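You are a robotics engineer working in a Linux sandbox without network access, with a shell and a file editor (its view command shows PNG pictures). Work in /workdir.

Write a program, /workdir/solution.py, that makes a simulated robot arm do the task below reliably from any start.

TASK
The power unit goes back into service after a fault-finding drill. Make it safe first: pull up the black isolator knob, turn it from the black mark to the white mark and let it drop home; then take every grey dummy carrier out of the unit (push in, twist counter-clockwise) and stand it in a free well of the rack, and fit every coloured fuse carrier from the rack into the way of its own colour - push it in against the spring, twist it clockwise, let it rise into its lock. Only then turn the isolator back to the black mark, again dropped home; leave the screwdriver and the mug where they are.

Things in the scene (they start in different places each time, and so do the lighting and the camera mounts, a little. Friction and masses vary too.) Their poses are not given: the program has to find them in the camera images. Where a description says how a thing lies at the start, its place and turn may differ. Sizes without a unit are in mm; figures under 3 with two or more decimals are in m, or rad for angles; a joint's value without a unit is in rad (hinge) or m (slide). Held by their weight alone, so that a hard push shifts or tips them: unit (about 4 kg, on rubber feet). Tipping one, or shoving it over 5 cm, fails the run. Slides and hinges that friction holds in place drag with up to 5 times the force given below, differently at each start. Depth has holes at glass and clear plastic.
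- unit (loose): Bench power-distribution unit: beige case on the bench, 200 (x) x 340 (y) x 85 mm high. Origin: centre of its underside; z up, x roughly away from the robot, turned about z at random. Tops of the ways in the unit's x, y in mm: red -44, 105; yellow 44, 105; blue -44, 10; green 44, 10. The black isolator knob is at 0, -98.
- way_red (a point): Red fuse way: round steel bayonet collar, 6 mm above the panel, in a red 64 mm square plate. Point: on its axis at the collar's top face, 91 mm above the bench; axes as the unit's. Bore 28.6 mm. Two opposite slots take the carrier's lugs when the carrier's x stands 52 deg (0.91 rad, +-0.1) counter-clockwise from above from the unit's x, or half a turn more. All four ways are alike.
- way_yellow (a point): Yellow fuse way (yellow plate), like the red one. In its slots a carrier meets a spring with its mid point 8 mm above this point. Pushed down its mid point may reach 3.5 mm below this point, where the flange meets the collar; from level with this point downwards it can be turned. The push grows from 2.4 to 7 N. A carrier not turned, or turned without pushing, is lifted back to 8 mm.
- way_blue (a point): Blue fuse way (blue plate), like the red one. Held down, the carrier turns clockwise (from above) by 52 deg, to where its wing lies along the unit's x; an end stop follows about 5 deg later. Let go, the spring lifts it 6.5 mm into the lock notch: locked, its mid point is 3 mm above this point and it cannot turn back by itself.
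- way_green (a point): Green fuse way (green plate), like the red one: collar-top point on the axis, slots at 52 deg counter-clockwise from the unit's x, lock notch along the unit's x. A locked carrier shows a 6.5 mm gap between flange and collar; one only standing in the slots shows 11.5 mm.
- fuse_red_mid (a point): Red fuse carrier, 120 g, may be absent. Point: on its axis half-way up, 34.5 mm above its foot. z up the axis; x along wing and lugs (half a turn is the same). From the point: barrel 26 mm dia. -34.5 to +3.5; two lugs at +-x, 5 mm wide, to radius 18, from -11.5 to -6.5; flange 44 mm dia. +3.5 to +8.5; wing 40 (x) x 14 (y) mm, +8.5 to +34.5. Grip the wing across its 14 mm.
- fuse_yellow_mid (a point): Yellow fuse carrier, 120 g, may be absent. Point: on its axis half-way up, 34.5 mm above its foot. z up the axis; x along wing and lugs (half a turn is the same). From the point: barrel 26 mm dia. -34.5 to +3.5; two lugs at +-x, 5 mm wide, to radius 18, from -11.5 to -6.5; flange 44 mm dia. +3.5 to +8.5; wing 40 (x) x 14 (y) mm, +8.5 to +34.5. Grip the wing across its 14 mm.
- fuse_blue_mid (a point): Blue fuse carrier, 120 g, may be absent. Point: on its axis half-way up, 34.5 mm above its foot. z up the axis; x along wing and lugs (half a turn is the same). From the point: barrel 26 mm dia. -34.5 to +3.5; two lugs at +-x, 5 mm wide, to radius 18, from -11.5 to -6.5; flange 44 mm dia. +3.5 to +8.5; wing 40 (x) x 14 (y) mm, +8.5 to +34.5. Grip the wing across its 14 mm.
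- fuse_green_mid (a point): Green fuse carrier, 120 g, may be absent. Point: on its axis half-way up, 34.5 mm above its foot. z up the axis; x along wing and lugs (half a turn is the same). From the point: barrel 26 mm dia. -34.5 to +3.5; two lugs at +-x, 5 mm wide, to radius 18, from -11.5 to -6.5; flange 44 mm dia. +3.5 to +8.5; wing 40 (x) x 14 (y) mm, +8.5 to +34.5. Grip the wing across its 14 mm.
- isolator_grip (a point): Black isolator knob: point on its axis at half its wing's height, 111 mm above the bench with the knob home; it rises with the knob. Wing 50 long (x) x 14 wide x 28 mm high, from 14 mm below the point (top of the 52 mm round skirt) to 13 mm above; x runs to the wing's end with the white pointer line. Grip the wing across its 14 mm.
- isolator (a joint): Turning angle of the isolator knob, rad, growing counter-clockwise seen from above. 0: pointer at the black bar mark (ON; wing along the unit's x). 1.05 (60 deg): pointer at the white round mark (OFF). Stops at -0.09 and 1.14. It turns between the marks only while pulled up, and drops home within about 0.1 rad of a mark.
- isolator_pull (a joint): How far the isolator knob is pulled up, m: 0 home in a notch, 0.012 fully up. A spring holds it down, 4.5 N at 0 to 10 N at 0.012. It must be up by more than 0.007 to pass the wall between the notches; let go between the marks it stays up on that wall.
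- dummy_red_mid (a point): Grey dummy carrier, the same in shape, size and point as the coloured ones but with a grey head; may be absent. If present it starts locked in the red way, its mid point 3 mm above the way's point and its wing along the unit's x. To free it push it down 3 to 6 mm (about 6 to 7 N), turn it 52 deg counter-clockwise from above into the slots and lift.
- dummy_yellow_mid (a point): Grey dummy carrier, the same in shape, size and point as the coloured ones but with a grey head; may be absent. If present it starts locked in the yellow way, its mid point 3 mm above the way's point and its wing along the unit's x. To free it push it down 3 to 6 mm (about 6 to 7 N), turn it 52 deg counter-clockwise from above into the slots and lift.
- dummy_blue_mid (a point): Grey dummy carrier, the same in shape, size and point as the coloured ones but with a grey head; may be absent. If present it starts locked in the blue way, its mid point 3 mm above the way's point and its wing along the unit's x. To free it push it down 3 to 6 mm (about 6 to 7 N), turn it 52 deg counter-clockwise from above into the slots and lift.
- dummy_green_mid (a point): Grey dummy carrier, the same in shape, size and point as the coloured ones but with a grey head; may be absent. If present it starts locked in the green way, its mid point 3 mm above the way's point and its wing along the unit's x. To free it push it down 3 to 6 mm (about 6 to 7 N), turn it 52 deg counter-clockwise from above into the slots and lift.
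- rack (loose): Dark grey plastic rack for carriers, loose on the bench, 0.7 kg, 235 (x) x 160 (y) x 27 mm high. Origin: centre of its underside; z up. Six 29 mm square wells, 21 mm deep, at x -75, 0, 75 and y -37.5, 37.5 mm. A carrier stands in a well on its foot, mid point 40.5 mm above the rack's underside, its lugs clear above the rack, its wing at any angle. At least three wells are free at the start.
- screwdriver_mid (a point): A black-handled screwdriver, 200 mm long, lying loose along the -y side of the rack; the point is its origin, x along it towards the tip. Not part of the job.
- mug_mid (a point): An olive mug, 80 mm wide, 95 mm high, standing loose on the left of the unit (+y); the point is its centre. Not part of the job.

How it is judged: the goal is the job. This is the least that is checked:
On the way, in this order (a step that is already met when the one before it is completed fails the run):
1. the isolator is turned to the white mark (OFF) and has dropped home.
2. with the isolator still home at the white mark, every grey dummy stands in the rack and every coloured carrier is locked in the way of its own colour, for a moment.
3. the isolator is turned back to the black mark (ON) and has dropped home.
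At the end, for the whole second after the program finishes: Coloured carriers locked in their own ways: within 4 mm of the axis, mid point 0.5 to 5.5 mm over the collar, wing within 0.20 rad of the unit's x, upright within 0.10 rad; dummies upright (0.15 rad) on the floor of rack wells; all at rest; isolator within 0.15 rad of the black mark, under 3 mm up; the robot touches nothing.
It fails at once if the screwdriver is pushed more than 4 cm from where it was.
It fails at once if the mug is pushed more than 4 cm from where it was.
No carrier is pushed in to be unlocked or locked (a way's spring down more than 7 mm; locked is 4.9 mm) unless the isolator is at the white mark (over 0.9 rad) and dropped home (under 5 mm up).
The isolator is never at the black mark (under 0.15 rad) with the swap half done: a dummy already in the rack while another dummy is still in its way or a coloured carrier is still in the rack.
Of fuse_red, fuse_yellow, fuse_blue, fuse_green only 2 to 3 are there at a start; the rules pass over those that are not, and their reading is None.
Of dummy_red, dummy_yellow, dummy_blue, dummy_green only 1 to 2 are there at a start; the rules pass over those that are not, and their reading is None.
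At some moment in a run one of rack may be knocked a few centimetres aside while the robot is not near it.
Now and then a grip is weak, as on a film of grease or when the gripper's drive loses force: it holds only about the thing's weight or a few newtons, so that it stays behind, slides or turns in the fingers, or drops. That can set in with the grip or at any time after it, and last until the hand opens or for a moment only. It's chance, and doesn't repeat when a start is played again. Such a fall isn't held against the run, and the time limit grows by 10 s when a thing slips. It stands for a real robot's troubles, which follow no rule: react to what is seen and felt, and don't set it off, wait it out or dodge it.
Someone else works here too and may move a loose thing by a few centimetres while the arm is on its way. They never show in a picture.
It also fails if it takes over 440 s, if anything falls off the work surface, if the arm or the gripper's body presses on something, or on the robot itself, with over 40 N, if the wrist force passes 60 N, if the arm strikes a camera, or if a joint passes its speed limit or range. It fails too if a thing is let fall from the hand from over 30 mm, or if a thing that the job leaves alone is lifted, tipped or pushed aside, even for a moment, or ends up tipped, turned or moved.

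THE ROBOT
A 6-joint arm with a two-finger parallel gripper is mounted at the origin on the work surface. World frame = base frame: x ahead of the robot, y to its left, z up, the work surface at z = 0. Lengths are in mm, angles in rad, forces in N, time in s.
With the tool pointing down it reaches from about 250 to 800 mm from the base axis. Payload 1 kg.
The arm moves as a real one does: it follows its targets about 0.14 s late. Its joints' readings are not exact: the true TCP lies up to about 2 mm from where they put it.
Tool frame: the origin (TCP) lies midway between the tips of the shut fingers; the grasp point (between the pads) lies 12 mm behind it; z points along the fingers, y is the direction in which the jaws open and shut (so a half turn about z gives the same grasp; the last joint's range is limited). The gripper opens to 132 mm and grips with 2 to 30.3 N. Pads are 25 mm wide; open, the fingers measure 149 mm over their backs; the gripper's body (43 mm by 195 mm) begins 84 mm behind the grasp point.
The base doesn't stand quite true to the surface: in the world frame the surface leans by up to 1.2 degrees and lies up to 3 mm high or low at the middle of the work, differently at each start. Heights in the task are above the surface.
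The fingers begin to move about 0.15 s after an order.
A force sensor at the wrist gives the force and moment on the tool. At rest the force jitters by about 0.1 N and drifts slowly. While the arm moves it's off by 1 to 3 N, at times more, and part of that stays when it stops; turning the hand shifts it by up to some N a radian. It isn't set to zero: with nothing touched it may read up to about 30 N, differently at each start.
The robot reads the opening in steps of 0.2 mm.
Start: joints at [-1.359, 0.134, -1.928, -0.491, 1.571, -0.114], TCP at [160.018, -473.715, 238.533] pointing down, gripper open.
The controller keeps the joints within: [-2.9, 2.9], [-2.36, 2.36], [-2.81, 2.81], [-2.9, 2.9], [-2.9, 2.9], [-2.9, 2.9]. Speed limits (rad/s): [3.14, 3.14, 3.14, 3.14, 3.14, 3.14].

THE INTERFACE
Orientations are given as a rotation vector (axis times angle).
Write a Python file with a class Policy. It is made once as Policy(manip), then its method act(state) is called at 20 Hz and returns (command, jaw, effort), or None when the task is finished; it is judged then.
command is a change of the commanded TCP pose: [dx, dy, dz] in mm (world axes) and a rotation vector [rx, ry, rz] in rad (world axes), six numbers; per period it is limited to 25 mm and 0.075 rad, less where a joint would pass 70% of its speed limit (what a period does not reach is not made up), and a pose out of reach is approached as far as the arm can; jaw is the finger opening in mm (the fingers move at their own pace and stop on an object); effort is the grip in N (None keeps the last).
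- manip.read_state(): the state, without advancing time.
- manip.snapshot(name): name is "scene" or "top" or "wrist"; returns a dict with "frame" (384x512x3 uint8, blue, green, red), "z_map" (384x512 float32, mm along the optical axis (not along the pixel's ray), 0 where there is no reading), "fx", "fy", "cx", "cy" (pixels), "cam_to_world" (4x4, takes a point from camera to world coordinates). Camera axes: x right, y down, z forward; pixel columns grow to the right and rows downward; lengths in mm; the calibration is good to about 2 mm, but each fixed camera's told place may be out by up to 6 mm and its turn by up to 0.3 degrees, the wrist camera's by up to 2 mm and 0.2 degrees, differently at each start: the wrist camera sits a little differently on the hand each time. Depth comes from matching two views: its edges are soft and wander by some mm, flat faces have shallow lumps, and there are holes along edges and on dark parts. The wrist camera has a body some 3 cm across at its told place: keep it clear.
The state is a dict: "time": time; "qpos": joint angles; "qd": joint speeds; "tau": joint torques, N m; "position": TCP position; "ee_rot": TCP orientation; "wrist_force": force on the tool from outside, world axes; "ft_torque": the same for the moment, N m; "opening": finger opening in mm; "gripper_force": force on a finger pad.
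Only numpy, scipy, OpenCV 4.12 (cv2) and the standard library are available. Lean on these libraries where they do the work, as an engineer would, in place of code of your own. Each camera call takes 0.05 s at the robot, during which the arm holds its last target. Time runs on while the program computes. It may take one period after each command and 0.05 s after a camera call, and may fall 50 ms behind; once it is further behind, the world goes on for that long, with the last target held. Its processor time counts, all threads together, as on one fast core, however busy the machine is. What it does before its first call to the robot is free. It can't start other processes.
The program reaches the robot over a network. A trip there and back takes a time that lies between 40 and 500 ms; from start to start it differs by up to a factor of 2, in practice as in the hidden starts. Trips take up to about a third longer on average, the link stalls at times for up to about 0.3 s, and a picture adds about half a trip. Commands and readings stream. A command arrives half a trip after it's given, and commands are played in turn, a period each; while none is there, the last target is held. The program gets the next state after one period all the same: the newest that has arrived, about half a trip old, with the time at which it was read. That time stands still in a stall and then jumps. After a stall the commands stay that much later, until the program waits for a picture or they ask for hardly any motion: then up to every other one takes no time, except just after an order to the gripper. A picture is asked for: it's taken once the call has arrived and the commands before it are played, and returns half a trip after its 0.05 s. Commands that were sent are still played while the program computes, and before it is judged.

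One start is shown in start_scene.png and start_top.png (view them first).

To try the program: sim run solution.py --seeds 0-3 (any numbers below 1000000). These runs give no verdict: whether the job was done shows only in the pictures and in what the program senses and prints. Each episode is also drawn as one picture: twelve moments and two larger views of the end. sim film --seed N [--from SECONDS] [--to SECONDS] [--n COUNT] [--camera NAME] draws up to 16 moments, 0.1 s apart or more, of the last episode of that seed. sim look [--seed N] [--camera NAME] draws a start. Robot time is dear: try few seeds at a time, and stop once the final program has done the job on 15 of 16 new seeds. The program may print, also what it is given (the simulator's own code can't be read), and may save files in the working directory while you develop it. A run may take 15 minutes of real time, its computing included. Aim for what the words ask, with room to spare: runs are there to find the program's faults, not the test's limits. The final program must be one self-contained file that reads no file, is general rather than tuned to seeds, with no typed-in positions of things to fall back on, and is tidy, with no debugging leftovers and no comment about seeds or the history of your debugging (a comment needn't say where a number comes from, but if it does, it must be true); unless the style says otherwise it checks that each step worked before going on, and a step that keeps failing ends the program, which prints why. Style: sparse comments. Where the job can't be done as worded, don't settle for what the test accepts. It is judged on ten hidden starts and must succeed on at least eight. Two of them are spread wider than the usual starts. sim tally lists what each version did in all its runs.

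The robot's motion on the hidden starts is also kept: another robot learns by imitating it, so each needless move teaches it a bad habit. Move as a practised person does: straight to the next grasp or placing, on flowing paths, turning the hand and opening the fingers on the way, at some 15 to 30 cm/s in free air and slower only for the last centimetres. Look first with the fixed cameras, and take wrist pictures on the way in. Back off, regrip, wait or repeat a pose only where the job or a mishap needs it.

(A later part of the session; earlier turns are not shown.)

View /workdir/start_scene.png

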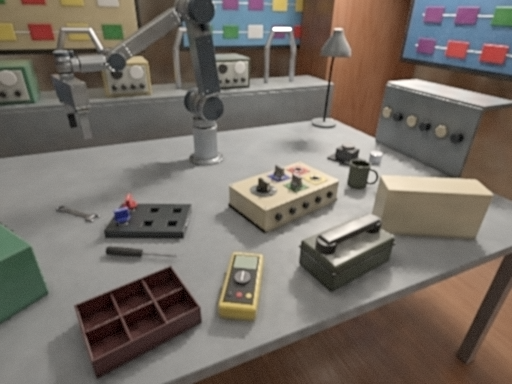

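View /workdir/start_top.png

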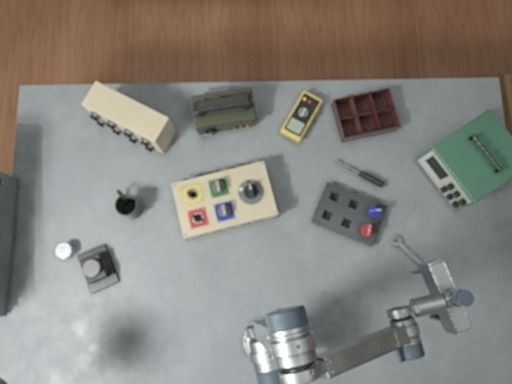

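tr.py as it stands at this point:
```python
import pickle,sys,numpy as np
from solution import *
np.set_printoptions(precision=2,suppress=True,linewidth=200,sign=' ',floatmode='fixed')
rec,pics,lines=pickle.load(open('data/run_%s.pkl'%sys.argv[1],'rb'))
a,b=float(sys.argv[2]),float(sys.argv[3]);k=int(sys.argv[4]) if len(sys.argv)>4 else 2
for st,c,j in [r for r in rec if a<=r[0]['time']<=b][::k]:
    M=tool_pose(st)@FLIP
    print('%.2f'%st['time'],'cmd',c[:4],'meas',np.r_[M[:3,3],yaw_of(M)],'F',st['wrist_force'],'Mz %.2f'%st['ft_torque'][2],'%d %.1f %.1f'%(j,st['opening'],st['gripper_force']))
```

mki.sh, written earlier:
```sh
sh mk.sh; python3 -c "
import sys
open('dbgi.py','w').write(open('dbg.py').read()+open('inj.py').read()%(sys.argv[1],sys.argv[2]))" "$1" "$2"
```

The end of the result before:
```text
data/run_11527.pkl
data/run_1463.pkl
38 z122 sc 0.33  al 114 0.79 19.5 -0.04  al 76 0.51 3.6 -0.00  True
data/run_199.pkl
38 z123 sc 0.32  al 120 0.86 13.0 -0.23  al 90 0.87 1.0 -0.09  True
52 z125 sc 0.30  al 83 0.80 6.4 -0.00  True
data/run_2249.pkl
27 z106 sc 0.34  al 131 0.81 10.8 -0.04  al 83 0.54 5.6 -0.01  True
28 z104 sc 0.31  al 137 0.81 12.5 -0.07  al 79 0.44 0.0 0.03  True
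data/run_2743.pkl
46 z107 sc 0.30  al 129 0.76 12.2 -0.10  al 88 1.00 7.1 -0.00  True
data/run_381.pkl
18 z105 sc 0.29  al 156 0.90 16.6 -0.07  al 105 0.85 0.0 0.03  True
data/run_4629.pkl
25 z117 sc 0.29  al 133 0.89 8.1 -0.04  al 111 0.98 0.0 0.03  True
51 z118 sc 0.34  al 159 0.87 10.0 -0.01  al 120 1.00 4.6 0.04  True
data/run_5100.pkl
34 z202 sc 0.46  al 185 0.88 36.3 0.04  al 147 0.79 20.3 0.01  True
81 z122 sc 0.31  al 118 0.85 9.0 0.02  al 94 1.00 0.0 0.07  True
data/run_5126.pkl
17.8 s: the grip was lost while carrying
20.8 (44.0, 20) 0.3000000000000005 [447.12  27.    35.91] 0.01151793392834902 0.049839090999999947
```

```bash
cd /workdir; rm data/cap_* data/ex*; sh mki.sh '{1:1.2,3:1.2}' False; sim run dbgi.py --seeds 7,9,10,11
```

```text
seed 7: ran (146.85 s, 3.94 s of it while the program computed)
  peaks (forces smoothed over 0.04 s; joint_speed as a share of its limit): {'wrist_N': 17.39, 'joint_speed': 0.52}; upsets: ['rack knocked at 13.7 s']
  printed:
    18.0 s: the grip was lost while carrying
    52.8 s: the grip was lost while carrying
    Done: the carriers are swapped and the isolator is on.
    /workdir/data/run_2743
    21.42 NOTE retrieve grey [377.88 -11.83  20.05] 76.55088346835187 44.0 20 17.188733853924724 [477.12  27.01  35.42] 0.7199809141413628
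    37.51 NOTE retrieve grey [474.66  26.65  36.19] 1.3264339534522154 14.0 20 1.3264339534522154 [474.66  26.65  36.19] 1.3264339534522154
    55.62 NOTE retrieve blue [399.49  57.78  21.7 ] 75.0081606811559 44.0 20 0.0 [267.1  207.17  25.02] 75.0081606811559
    69.83 NOTE retrieve blue [266.96 206.74  22.6 ] 75.425118455901 44.0 20 40.10704565915763 [266.99 207.11  37.21] 0.5883909829718408
    88.66 NOTE retrieve blue [267.06 205.29  37.09] 1.332600740401551 14.0 20 1.332600740401551 [267.06 205.29  37.09] 1.332600740401551
seed 9: ran (74.4 s, 4.01 s of it while the program computed)
  peaks (forces smoothed over 0.04 s; joint_speed as a share of its limit): {'wrist_N': 13.53, 'joint_speed': 0.55}; upsets: ['rack knocked at 46.0 s']
  printed:
    19.6 s: the carrier is not in the hand
    58.1 s: the grip was lost while carrying
    61.6 s: there is no room to grip the fallen carrier
    64.3 s: there is no room to grip the fallen carrier
    66.8 s: there is no room to grip the fallen carrier
    69.3 s: there is no room to grip the fallen carrier
    71.9 s: there is no room to grip the fallen carrier
    Stopped: the step retrieve keeps failing: there is no room to grip the fallen carrier.
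    /workdir/data/run_5106
    24.58 NOTE retrieve grey [448.6  -92.54  20.16] 75.21036035970812 44.0 20 40.10704565915763 [440.18 -93.59  34.76] 1.1651041740114092
    39.88 NOTE retrieve grey [439.41 -93.76  34.93] 1.3497134607174683 14.0 20 1.3497134607174683 [439.41 -93.76  34.93] 1.3497134607174683
seed 10: ran (83.03 s, 4.58 s of it while the program computed)
  peaks (forces smoothed over 0.04 s; joint_speed as a share of its limit): {'wrist_N': 14.75, 'joint_speed': 0.43}; upsets: ['rack knocked at 56.3 s']
  printed:
    18.5 s: the grip was lost while carrying
    69.0 s: the grip was lost while carrying
    71.8 s: there is no room to grip the fallen carrier
    73.9 s: there is no room to grip the fallen carrier
    76.3 s: there is no room to grip the fallen carrier
    78.4 s: there is no room to grip the fallen carrier
    80.7 s: there is no room to grip the fallen carrier
    Stopped: the step retrieve keeps failing: there is no room to grip the fallen carrier.
    /workdir/data/run_3292
    21.01 NOTE retrieve grey [ 432.53 -182.79   20.7 ] 74.44934286731018 69.0 20 6.351491247675645 [ 568.13 -151.48   20.13] 74.47789951270713
    36.45 NOTE retrieve grey [ 567.94 -152.75   19.14] 74.81823536241542 44.0 20 40.10704565915763 [ 568.4  -151.55   33.92] 1.1663898389236382
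    51.12 NOTE retrieve grey [ 568.24 -153.73   33.79] 0.42091707193399747 14.0 20 0.42091707193399747 [ 568.24 -153.73   33.79] 0.42091707193399747
seed 11: ran (105.86 s, 3.52 s of it while the program computed)
  peaks (forces smoothed over 0.04 s; joint_speed as a share of its limit): {'wrist_N': 16.46, 'joint_speed': 0.62}; upsets: ['rack knocked at 30.2 s']
  printed:
    17.7 s: the grip was lost while carrying
    45.6 s: the arm did not reach its pose
    61.2 s: the rack could not be located
    75.4 s: the rack could not be located
    89.6 s: the rack could not be located
    103.8 s: the rack could not be located
    Stopped: the step stand_in_rack keeps failing: the rack could not be located.
    /workdir/data/run_7663
    21.18 NOTE retrieve grey [680.2  107.75  18.21] 75.1455027593644 44.0 20 0.0 [215.36 265.81  16.86] 75.14550275936439
    35.55 NOTE retrieve grey [215.48 264.43  13.8 ] 75.94863880176919 44.0 20 28.64788975654117 [215.12 326.    27.53] 0.9955359983927816
seed 7 drawn, picture: /workdir/pics/film_23_7.png
seed 9 drawn, picture: /workdir/pics/film_23_9.png
seed 10 drawn, picture: /workdir/pics/film_23_10.png
seed 11 drawn, picture: /workdir/pics/film_23_11.png
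4 run
```

```bash
cd /workdir; python3 -c "
import cv2,numpy as np
cv2.imwrite('a.png',np.vstack([cv2.imread('pics/film_23_%d.png'%i)[675:] for i in (9,10,11)]))"; sed -n 12,70p data/run_7663.txt; python3 tr.py 7663 39 47 4
```

View /workdir/a.png

```text
10.94 knob [ 1.37  2.48 -0.25] 1.053427121226104
12.98 grasp 13.908 29.86953467130661 [0.11 0.26 0.52]
15.56 STEP stand_in_rack [] grey []
17.71 trouble the grip was lost while carrying
17.71 STEP retrieve [] None ['grey']
21.18 offset [-0.59  0.56  0.6 ]
21.18 track unit [462.16 213.46  82.6 ] -0.2633 [-9.38 11.44]
21.18 fallen grey [680.2  107.75  18.21] 74.79823480512582 2161.8071698358594
21.18 NOTE retrieve grey [680.2  107.75  18.21] 75.1455027593644 44.0 20 0.0 [215.36 265.81  16.86] 75.14550275936439
24.57 grasp 42.821999999999996 30.00038366764784 [-0.74  0.46 -0.5 ]
29.11 grip [-2.92 -0.26  5.93] 0.56 [-0.18 74.96] 0.94 9311
31.19 STEP retrieve [] None ['grey']
33.94 offset [-0.51  0.58  0.61]
33.94 fallen grey [214.62 264.16  13.4 ] 75.74751994656978 2297.850776981687
35.55 offset [-0.5   0.61  0.67]
35.55 fallen grey [215.48 264.43  13.8 ] 75.85304235823894 2487.051898819817
35.55 NOTE retrieve grey [215.48 264.43  13.8 ] 75.94863880176919 44.0 20 28.64788975654117 [215.12 326.    27.53] 0.9955359983927816
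39.41 grasp 42.821999999999996 30.01144051551819 [ 0.28 -0.65  0.49]
45.60 trouble the arm did not reach its pose
45.60 STEP stand_in_rack [] grey []
49.44 grip [-4.57  0.06  2.41] 0.554 [ 2.   46.66] 0.93 7089
51.76 grip [-4.55 -0.01  2.46] 0.554 [ 1.91 46.42] 0.92 6988
51.76 track rack [ 527.36 -149.35   26.33] 1.3291 [-9.19 -4.13]
51.76 seat (0, -37.5) yellow True [-0.68  0.02 -0.12] 0.879 [0.03 0.13] 0.81
51.76 seat (0, 37.5) green True [-1.87  0.67 -0.16] -0.024 [-0.19  0.92] 0.8
51.76 seat (75, 37.5) red True [-0.32  0.54 -0.18] 0.032 [-0.24  0.54] 0.82
54.32 grip [-4.82 -0.03  2.56] 0.548 [ 2.21 47.09] 0.91 7177
56.58 grip [-4.54 -0.12  2.43] 0.554 [ 1.68 46.32] 0.93 7030
56.58 track rack [ 527.72 -149.67   26.31] 1.3317 [-9.47 -3.92]
56.58 seat (0, -37.5) yellow True [-1.12  0.59 -0.1 ] 0.89 [ 0.48 -0.34] 0.79
56.58 seat (0, 37.5) green True [-1.27  1.48 -0.17] -0.084 [ 0.15 -0.39] 0.8
56.58 seat (75, 37.5) red True [0.68 0.39 0.04] 0.016 [-0.55 -0.11] 0.82
58.95 grip [-4.77 -0.12  2.62] 0.553 [ 1.85 47.15] 0.91 7123
61.17 grip [-4.53  0.01  2.44] 0.553 [ 1.9  46.16] 0.92 6992
61.17 track rack [ 527.48 -150.1    26.31] 1.3314 [-9.85 -3.87]
61.17 seat (0, -37.5) yellow True [-0.11  0.1  -0.12] 0.882 [-0.12 -0.17] 0.8
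61.17 seat (0, 37.5) green True [-1.18  1.45 -0.04] -0.091 [0.41 0.67] 0.78
61.17 seat (75, 37.5) red True [ 1.14  1.03 -0.05] 0.012 [-0.05 -0.23] 0.82
61.17 trouble the rack could not be located
61.17 STEP stand_in_rack [] grey []
63.92 grip [-4.59  0.03  2.45] 0.553 [ 1.94 46.78] 0.92 7111
66.20 grip [-4.59 -0.08  2.5 ] 0.553 [ 1.69 46.44] 0.92 6974
66.20 track rack [ 527.41 -150.01   26.37] 1.3311 [-10.18  -4.19]
66.20 seat (0, -37.5) yellow True [ 0.66  0.8  -0.1 ] 0.867 [ 0.72 -0.11] 0.8
66.20 seat (0, 37.5) green True [-0.63  0.51 -0.09] -0.021 [-0.7   0.55] 0.79
66.20 seat (75, 37.5) red True [-0.03  0.65 -0.01] 0.017 [0.07 0.58] 0.83
68.57 grip [-4.63  0.    2.43] 0.551 [ 1.84 46.91] 0.92 7100
70.80 grip [-4.57 -0.16  2.47] 0.553 [ 1.53 46.35] 0.92 6979
70.80 track rack [ 527.53 -149.01   26.25] 1.3304 [-9.8  -4.09]
70.80 seat (0, -37.5) yellow True [-0.64  0.71 -0.02] 0.839 [-0.1   0.66] 0.82
70.80 seat (0, 37.5) green True [-1.81  0.33 -0.01] -0.021 [-0.38  0.14] 0.8
70.80 seat (75, 37.5) red True [-0.33  0.28  0.05] 0.034 [-0.52  0.  ] 0.8
73.18 grip [-4.7   0.08  2.55] 0.556 [ 1.91 47.16] 0.92 7091
75.44 grip [-4.61 -0.12  2.45] 0.555 [ 1.81 46.19] 0.93 7013
75.44 track rack [ 527.48 -149.81   26.28] 1.3316 [-9.23 -4.05]
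75.44 seat (0, -37.5) yellow True [-0.21  0.67  0.02] 0.881 [0.28 0.57] 0.82
75.44 seat (0, 37.5) green True [-0.28  1.   -0.07] -0.07 [-0.64 -0.41] 0.8
75.44 seat (75, 37.5) red True [ 0.71  0.55 -0.04] 0.041 [-0.02 -0.31] 0.79
75.44 trouble the rack could not be located
39.00 cmd [ 217.68  266.00    9.55    0.62] meas [ 222.52  268.62   19.56    0.62] F [-2.83  7.80 -7.34] Mz 0.09 0 64.0 0.0
39.18 cmd [ 217.68  266.00    9.55    0.62] meas [ 219.56  266.27   12.32    0.62] F [-2.77  9.21 -7.35] Mz 0.09 0 64.0 0.0
39.41 cmd [ 217.68  266.00    9.70    0.62] meas [ 218.45  265.75    9.85    0.62] F [-3.51  9.22 -7.09] Mz 0.10 0 42.8 30.0
39.57 cmd [ 217.68  266.00   17.70    0.62] meas [ 218.19  266.10    9.81    0.62] F [-2.96  8.46 -6.25] Mz 0.14 0 42.8 30.0
39.77 cmd [ 217.68  266.00   45.38    0.62] meas [ 217.98  266.26    9.75    0.62] F [-2.90  8.46 -5.44] Mz 0.15 0 42.8 30.0
39.95 cmd [ 217.68  266.00   98.92    0.62] meas [ 217.66  266.09    9.76    0.62] F [-2.61  9.41 -5.35] Mz 0.09 0 42.8 30.0
40.21 cmd [ 217.68  266.00  154.42    0.62] meas [ 214.03  263.10   26.72    0.62] F [-2.99  8.97 -8.82] Mz 0.10 0 42.8 30.0
40.36 cmd [ 217.69  266.79  203.16    0.62] meas [ 213.85  262.95   55.72    0.62] F [-2.99  8.18 -8.45] Mz 0.10 0 42.8 30.0
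40.60 cmd [ 217.80  272.12  213.10    0.62] meas [ 215.38  264.23  120.83    0.62] F [-1.68  9.99 -8.40] Mz 0.09 0 42.8 30.0
40.79 cmd [ 217.93  278.60  213.10    0.63] meas [ 216.01  264.78  170.17    0.62] F [-4.13  7.53 -9.11] Mz 0.10 0 42.8 30.0
41.01 cmd [ 218.06  285.09  213.10    0.63] meas [ 217.87  269.20  207.43    0.62] F [-3.91  8.99 -6.82] Mz 0.10 0 42.8 30.0
41.20 cmd [ 218.20  291.57  213.10    0.63] meas [ 217.53  274.49  212.04    0.62] F [-3.65  8.48 -7.56] Mz 0.09 0 42.8 30.0
41.41 cmd [ 218.33  298.06  213.10    0.63] meas [ 217.45  281.01  212.07    0.63] F [-3.91  7.19 -7.60] Mz 0.10 0 42.8 30.0
41.55 cmd [ 218.46  304.54  213.10    0.63] meas [ 217.59  285.63  212.02    0.63] F [-4.65  8.42 -7.63] Mz 0.09 0 42.8 30.0
41.81 cmd [ 218.59  311.03  213.10    0.64] meas [ 217.93  294.13  211.96    0.63] F [-5.87  6.96 -7.00] Mz 0.09 0 42.8 30.0
41.96 cmd [ 218.72  317.51  213.10    0.64] meas [ 218.16  299.10  212.60    0.63] F [-5.88  7.09 -7.85] Mz 0.09 0 42.8 30.0
42.18 cmd [ 218.85  324.00  213.10    0.64] meas [ 218.71  306.86  214.70    0.64] F [-7.18  7.02 -6.74] Mz 0.08 0 42.8 30.0
42.34 cmd [ 218.94  328.54  204.17    0.64] meas [ 218.95  312.18  214.82    0.64] F [-7.68  5.59 -6.26] Mz 0.07 0 42.8 30.0
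42.57 cmd [ 218.95  328.86  175.85    0.64] meas [ 219.27  319.74  215.09    0.64] F [-7.37  4.42 -6.80] Mz 0.06 0 42.8 30.0
42.79 cmd [ 218.95  328.86  146.05    0.64] meas [ 219.27  326.92  213.18    0.64] F [-8.46  5.84 -6.73] Mz 0.05 0 42.8 30.0
43.00 cmd [ 218.95  328.86  116.25    0.64] meas [ 217.91  328.31  193.45    0.64] F [-10.32   4.74  -6.26] Mz 0.05 0 42.8 30.0
43.21 cmd [ 218.95  328.86   86.46    0.64] meas [ 218.04  328.27  164.13    0.64] F [-8.73  5.03 -6.44] Mz 0.05 0 42.8 30.0
43.40 cmd [ 218.95  328.86   65.58    0.64] meas [ 218.28  328.46  135.75    0.64] F [-9.40  4.59 -6.64] Mz 0.03 0 42.8 30.0
44.12 cmd [ 218.95  328.86   64.11    0.64] meas [ 223.35  346.34   72.99    0.64] F [-8.50  5.16 -7.09] Mz 0.04 0 42.8 30.0
44.35 cmd [ 218.95  328.86   64.11    0.64] meas [ 223.54  346.51   72.42    0.64] F [-8.73  5.03 -6.58] Mz 0.05 0 42.8 30.0
44.55 cmd [ 218.95  328.86   64.11    0.64] meas [ 223.56  346.52   72.15    0.64] F [-8.92  5.10 -6.79] Mz 0.05 0 42.8 30.0
44.69 cmd [ 218.95  328.86   64.11    0.64] meas [ 223.58  346.53   72.08    0.64] F [-8.65  5.00 -6.53] Mz 0.04 0 42.8 30.0
44.93 cmd [ 218.95  328.86   64.11    0.64] meas [ 223.58  346.54   72.05    0.64] F [-8.64  4.85 -6.94] Mz 0.06 0 42.8 30.0
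45.14 cmd [ 218.95  328.86   64.11    0.64] meas [ 223.59  346.54   72.04    0.64] F [-8.66  4.93 -6.84] Mz 0.05 0 42.8 30.0
45.33 cmd [ 218.95  328.86   64.11    0.64] meas [ 223.56  346.56   72.04    0.64] F [-8.67  5.03 -6.85] Mz 0.04 0 42.8 30.0
45.56 cmd [ 218.95  328.86   64.11    0.64] meas [ 223.36  346.69   72.04    0.64] F [-8.51  4.88 -7.03] Mz 0.05 0 42.8 30.0
45.69 cmd [ 223.36  346.69   88.79    0.64] meas [ 223.36  346.69   72.04    0.64] F [-8.48  4.87 -6.90] Mz 0.05 0 42.8 30.0
45.88 cmd [ 223.36  346.69  141.91    0.64] meas [ 223.36  346.69   72.04    0.64] F [-8.69  4.79 -6.90] Mz 0.05 0 42.8 30.0
46.15 cmd [ 224.95  344.75  195.24    0.64] meas [ 223.77  347.34   74.82    0.64] F [-7.43  4.94 -7.99] Mz 0.05 0 42.8 30.0
46.32 cmd [ 248.62  315.93  213.05    0.70] meas [ 224.61  348.62  105.17    0.64] F [-8.28  3.77 -7.38] Mz 0.05 0 42.8 30.0
46.55 cmd [ 283.33  273.65  213.10    0.77] meas [ 225.28  349.68  168.25    0.63] F [-8.46  5.25 -7.19] Mz 0.04 0 42.8 30.0
46.73 cmd [ 318.07  231.35  213.10    0.85] meas [ 229.05  344.36  211.28    0.66] F [-7.96  5.45 -6.74] Mz 0.12 0 42.8 30.0
46.95 cmd [ 352.81  189.04  213.10    0.93] meas [ 261.37  305.09  221.05    0.73] F [-9.48  4.58 -6.33] Mz 0.06 0 42.8 30.0
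```

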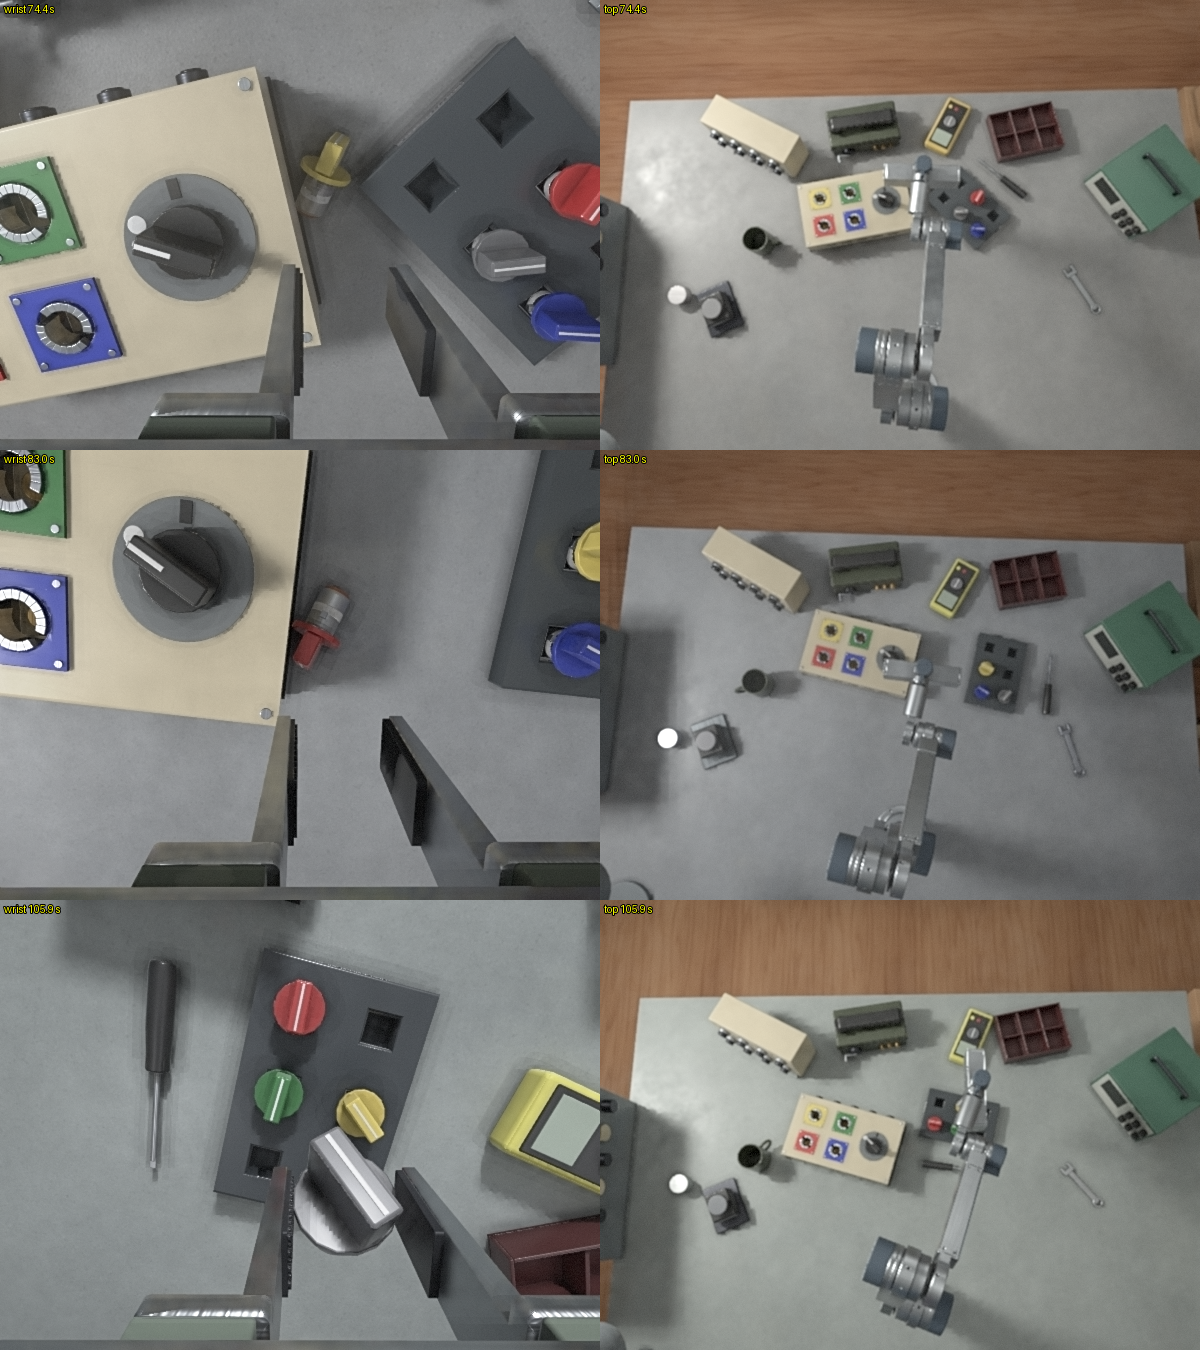

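```bash
cd /workdir; python3 - <<'E'
import pickle,numpy as np
from dev import *
np.set_printoptions(precision=3,suppress=True,linewidth=200)
rec,_,_=pickle.load(open('data/run_7663.pkl','rb'))
def joints(T):
    wrist = apply(T, (0, 0, 215.6))
    heading = np.arctan2(wrist[1], wrist[0]) - np.arcsin(min(56.8 / np.hypot(*wrist[:2]), 1))
    ahead,left = np.array([np.cos(heading), np.sin(heading), 0]),np.array([-np.sin(heading), np.cos(heading), 0])
    link=unit_vector(np.cross(left, T[:3, 2]))
    e = wrist - 156.2 * link - 56.8 * left-SHOULDER
    return heading,e@ahead,e[2],norm(e)
for st,c,j in [r for r in rec if 41<r[0]['time']<45][::4]:
    M=tool_pose(st)@FLIP
    print('%.2f'%st['time'],c,st['qpos'],st['qd'].round(1),np.array(joints(M)),np.array(joints(Arm.matrix(c))))
E
```

```text
41.01 [218.065 285.086 213.096   0.628  -0.058   0.079] [ 0.703 -0.021 -2.044 -0.013  1.607  0.074] [ 0.1 -0.4 -0.2 -0.4 -0.   0.1] [  0.703 290.489 217.864 363.11 ] [  0.752 219.469 191.843 291.497]
41.20 [218.196 291.571 213.096   0.63    0.022  -0.032] [ 0.718 -0.09  -2.118 -0.135  1.602  0.09 ] [ 0.1 -0.3 -0.5 -0.8 -0.   0.1] [  0.718 264.539 214.919 340.839] [  0.776 195.691 171.621 260.286]
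41.41 [218.327 298.056 213.096   0.632   0.101  -0.143] [ 0.739 -0.156 -2.22  -0.311  1.592  0.111] [ 0.1 -0.3 -0.5 -0.9 -0.1  0.1] [  0.739 235.492 201.389 309.861] [  0.803 175.317 147.666 229.219]
41.55 [218.459 304.541 213.096   0.634   0.18   -0.254] [ 0.754 -0.192 -2.29  -0.441  1.582  0.126] [ 0.1 -0.2 -0.5 -1.  -0.1  0.1] [  0.754 217.121 189.267 288.034] [  0.835 158.823 120.449 199.331]
41.81 [218.59  311.026 213.096   0.636   0.26   -0.365] [ 0.787 -0.231 -2.417 -0.703  1.555  0.155] [ 0.1 -0.1 -0.5 -1.1 -0.1  0.1] [  0.787 187.531 161.898 247.747] [  0.87  146.596  90.467 172.264]
41.96 [218.722 317.511 213.096   0.639   0.339  -0.476] [ 0.808 -0.234 -2.488 -0.874  1.534  0.172] [ 0.2  0.  -0.5 -1.2 -0.2  0.1] [  0.808 172.748 143.526 224.593] [  0.909 138.942  58.205 150.641]
42.18 [218.853 323.997 213.096   0.641   0.418  -0.588] [ 0.845 -0.196 -2.589 -1.168  1.494  0.196] [ 0.2  0.3 -0.4 -1.4 -0.2  0.1] [  0.844 154.835 112.982 191.673] [  0.95  136.105  24.12  138.225]
42.34 [218.945 328.539 204.17    0.642   0.474  -0.665] [ 0.873 -0.123 -2.652 -1.408  1.46   0.21 ] [ 0.2  0.6 -0.4 -1.6 -0.2  0.1] [  0.873 146.037  88.827 170.93 ] [  0.98  137.104  -9.534 137.435]
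42.57 [218.951 328.86  175.849   0.642   0.478  -0.671] [ 0.917  0.058 -2.721 -1.804  1.402  0.225] [ 0.2  1.  -0.2 -1.9 -0.3  0. ] [  0.917 138.573  52.293 148.112] [  0.982 137.27  -39.626 142.875]
42.79 [218.951 328.86  146.051   0.642   0.478  -0.671] [ 0.961  0.318 -2.752 -2.23   1.339  0.23 ] [ 0.2  1.2 -0.  -1.8 -0.2  0. ] [  0.961 137.15   13.995 137.862] [  0.982 137.27  -69.424 153.827]
43.00 [218.951 328.86  116.254   0.642   0.478  -0.671] [ 0.981  0.559 -2.752 -2.521  1.312  0.23 ] [ 0.   1.1  0.  -1.1 -0.   0. ] [  0.98  136.404 -19.223 137.752] [  0.982 137.27  -99.222 169.375]
43.21 [218.951 328.86   86.456   0.642   0.478  -0.671] [ 0.982  0.77  -2.73  -2.715  1.309  0.23 ] [-0.   0.9  0.2 -0.8 -0.   0. ] [  0.982 136.37  -50.047 145.264] [   0.982  137.27  -129.019  188.385]
43.40 [218.951 328.86   65.584   0.642   0.478  -0.671] [ 0.982  0.94  -2.693 -2.847  1.308  0.23 ] [ 0.   0.8  0.2 -0.5 -0.  -0. ] [  0.982 136.697 -78.344 157.556] [   0.982  137.27  -149.891  203.25 ]
44.12 [218.951 328.86   64.108   0.642   0.478  -0.671] [ 1.008  1.162 -2.542 -2.895  1.285  0.253] [-0.  0.  0. -0. -0.  0.] [   1.007  156.256 -136.186  207.274] [   0.982  137.27  -151.368  204.341]
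44.35 [218.951 328.86   64.108   0.642   0.478  -0.671] [ 1.008  1.163 -2.54  -2.895  1.285  0.253] [ 0.  0.  0.  0. -0. -0.] [   1.007  156.518 -136.779  207.862] [   0.982  137.27  -151.368  204.341]
44.55 [218.951 328.86   64.108   0.642   0.478  -0.671] [ 1.008  1.164 -2.54  -2.895  1.285  0.253] [-0.  0.  0. -0. -0. -0.] [   1.007  156.554 -136.99   208.028] [   0.982  137.27  -151.368  204.341]
44.69 [218.951 328.86   64.108   0.642   0.478  -0.671] [ 1.008  1.164 -2.54  -2.895  1.285  0.253] [-0. -0.  0. -0. -0.  0.] [   1.007  156.569 -137.048  208.076] [   0.982  137.27  -151.368  204.341]
44.93 [218.951 328.86   64.108   0.642   0.478  -0.671] [ 1.008  1.164 -2.54  -2.895  1.285  0.253] [-0. -0.  0. -0.  0. -0.] [   1.007  156.58  -137.082  208.108] [   0.982  137.27  -151.368  204.341]
```

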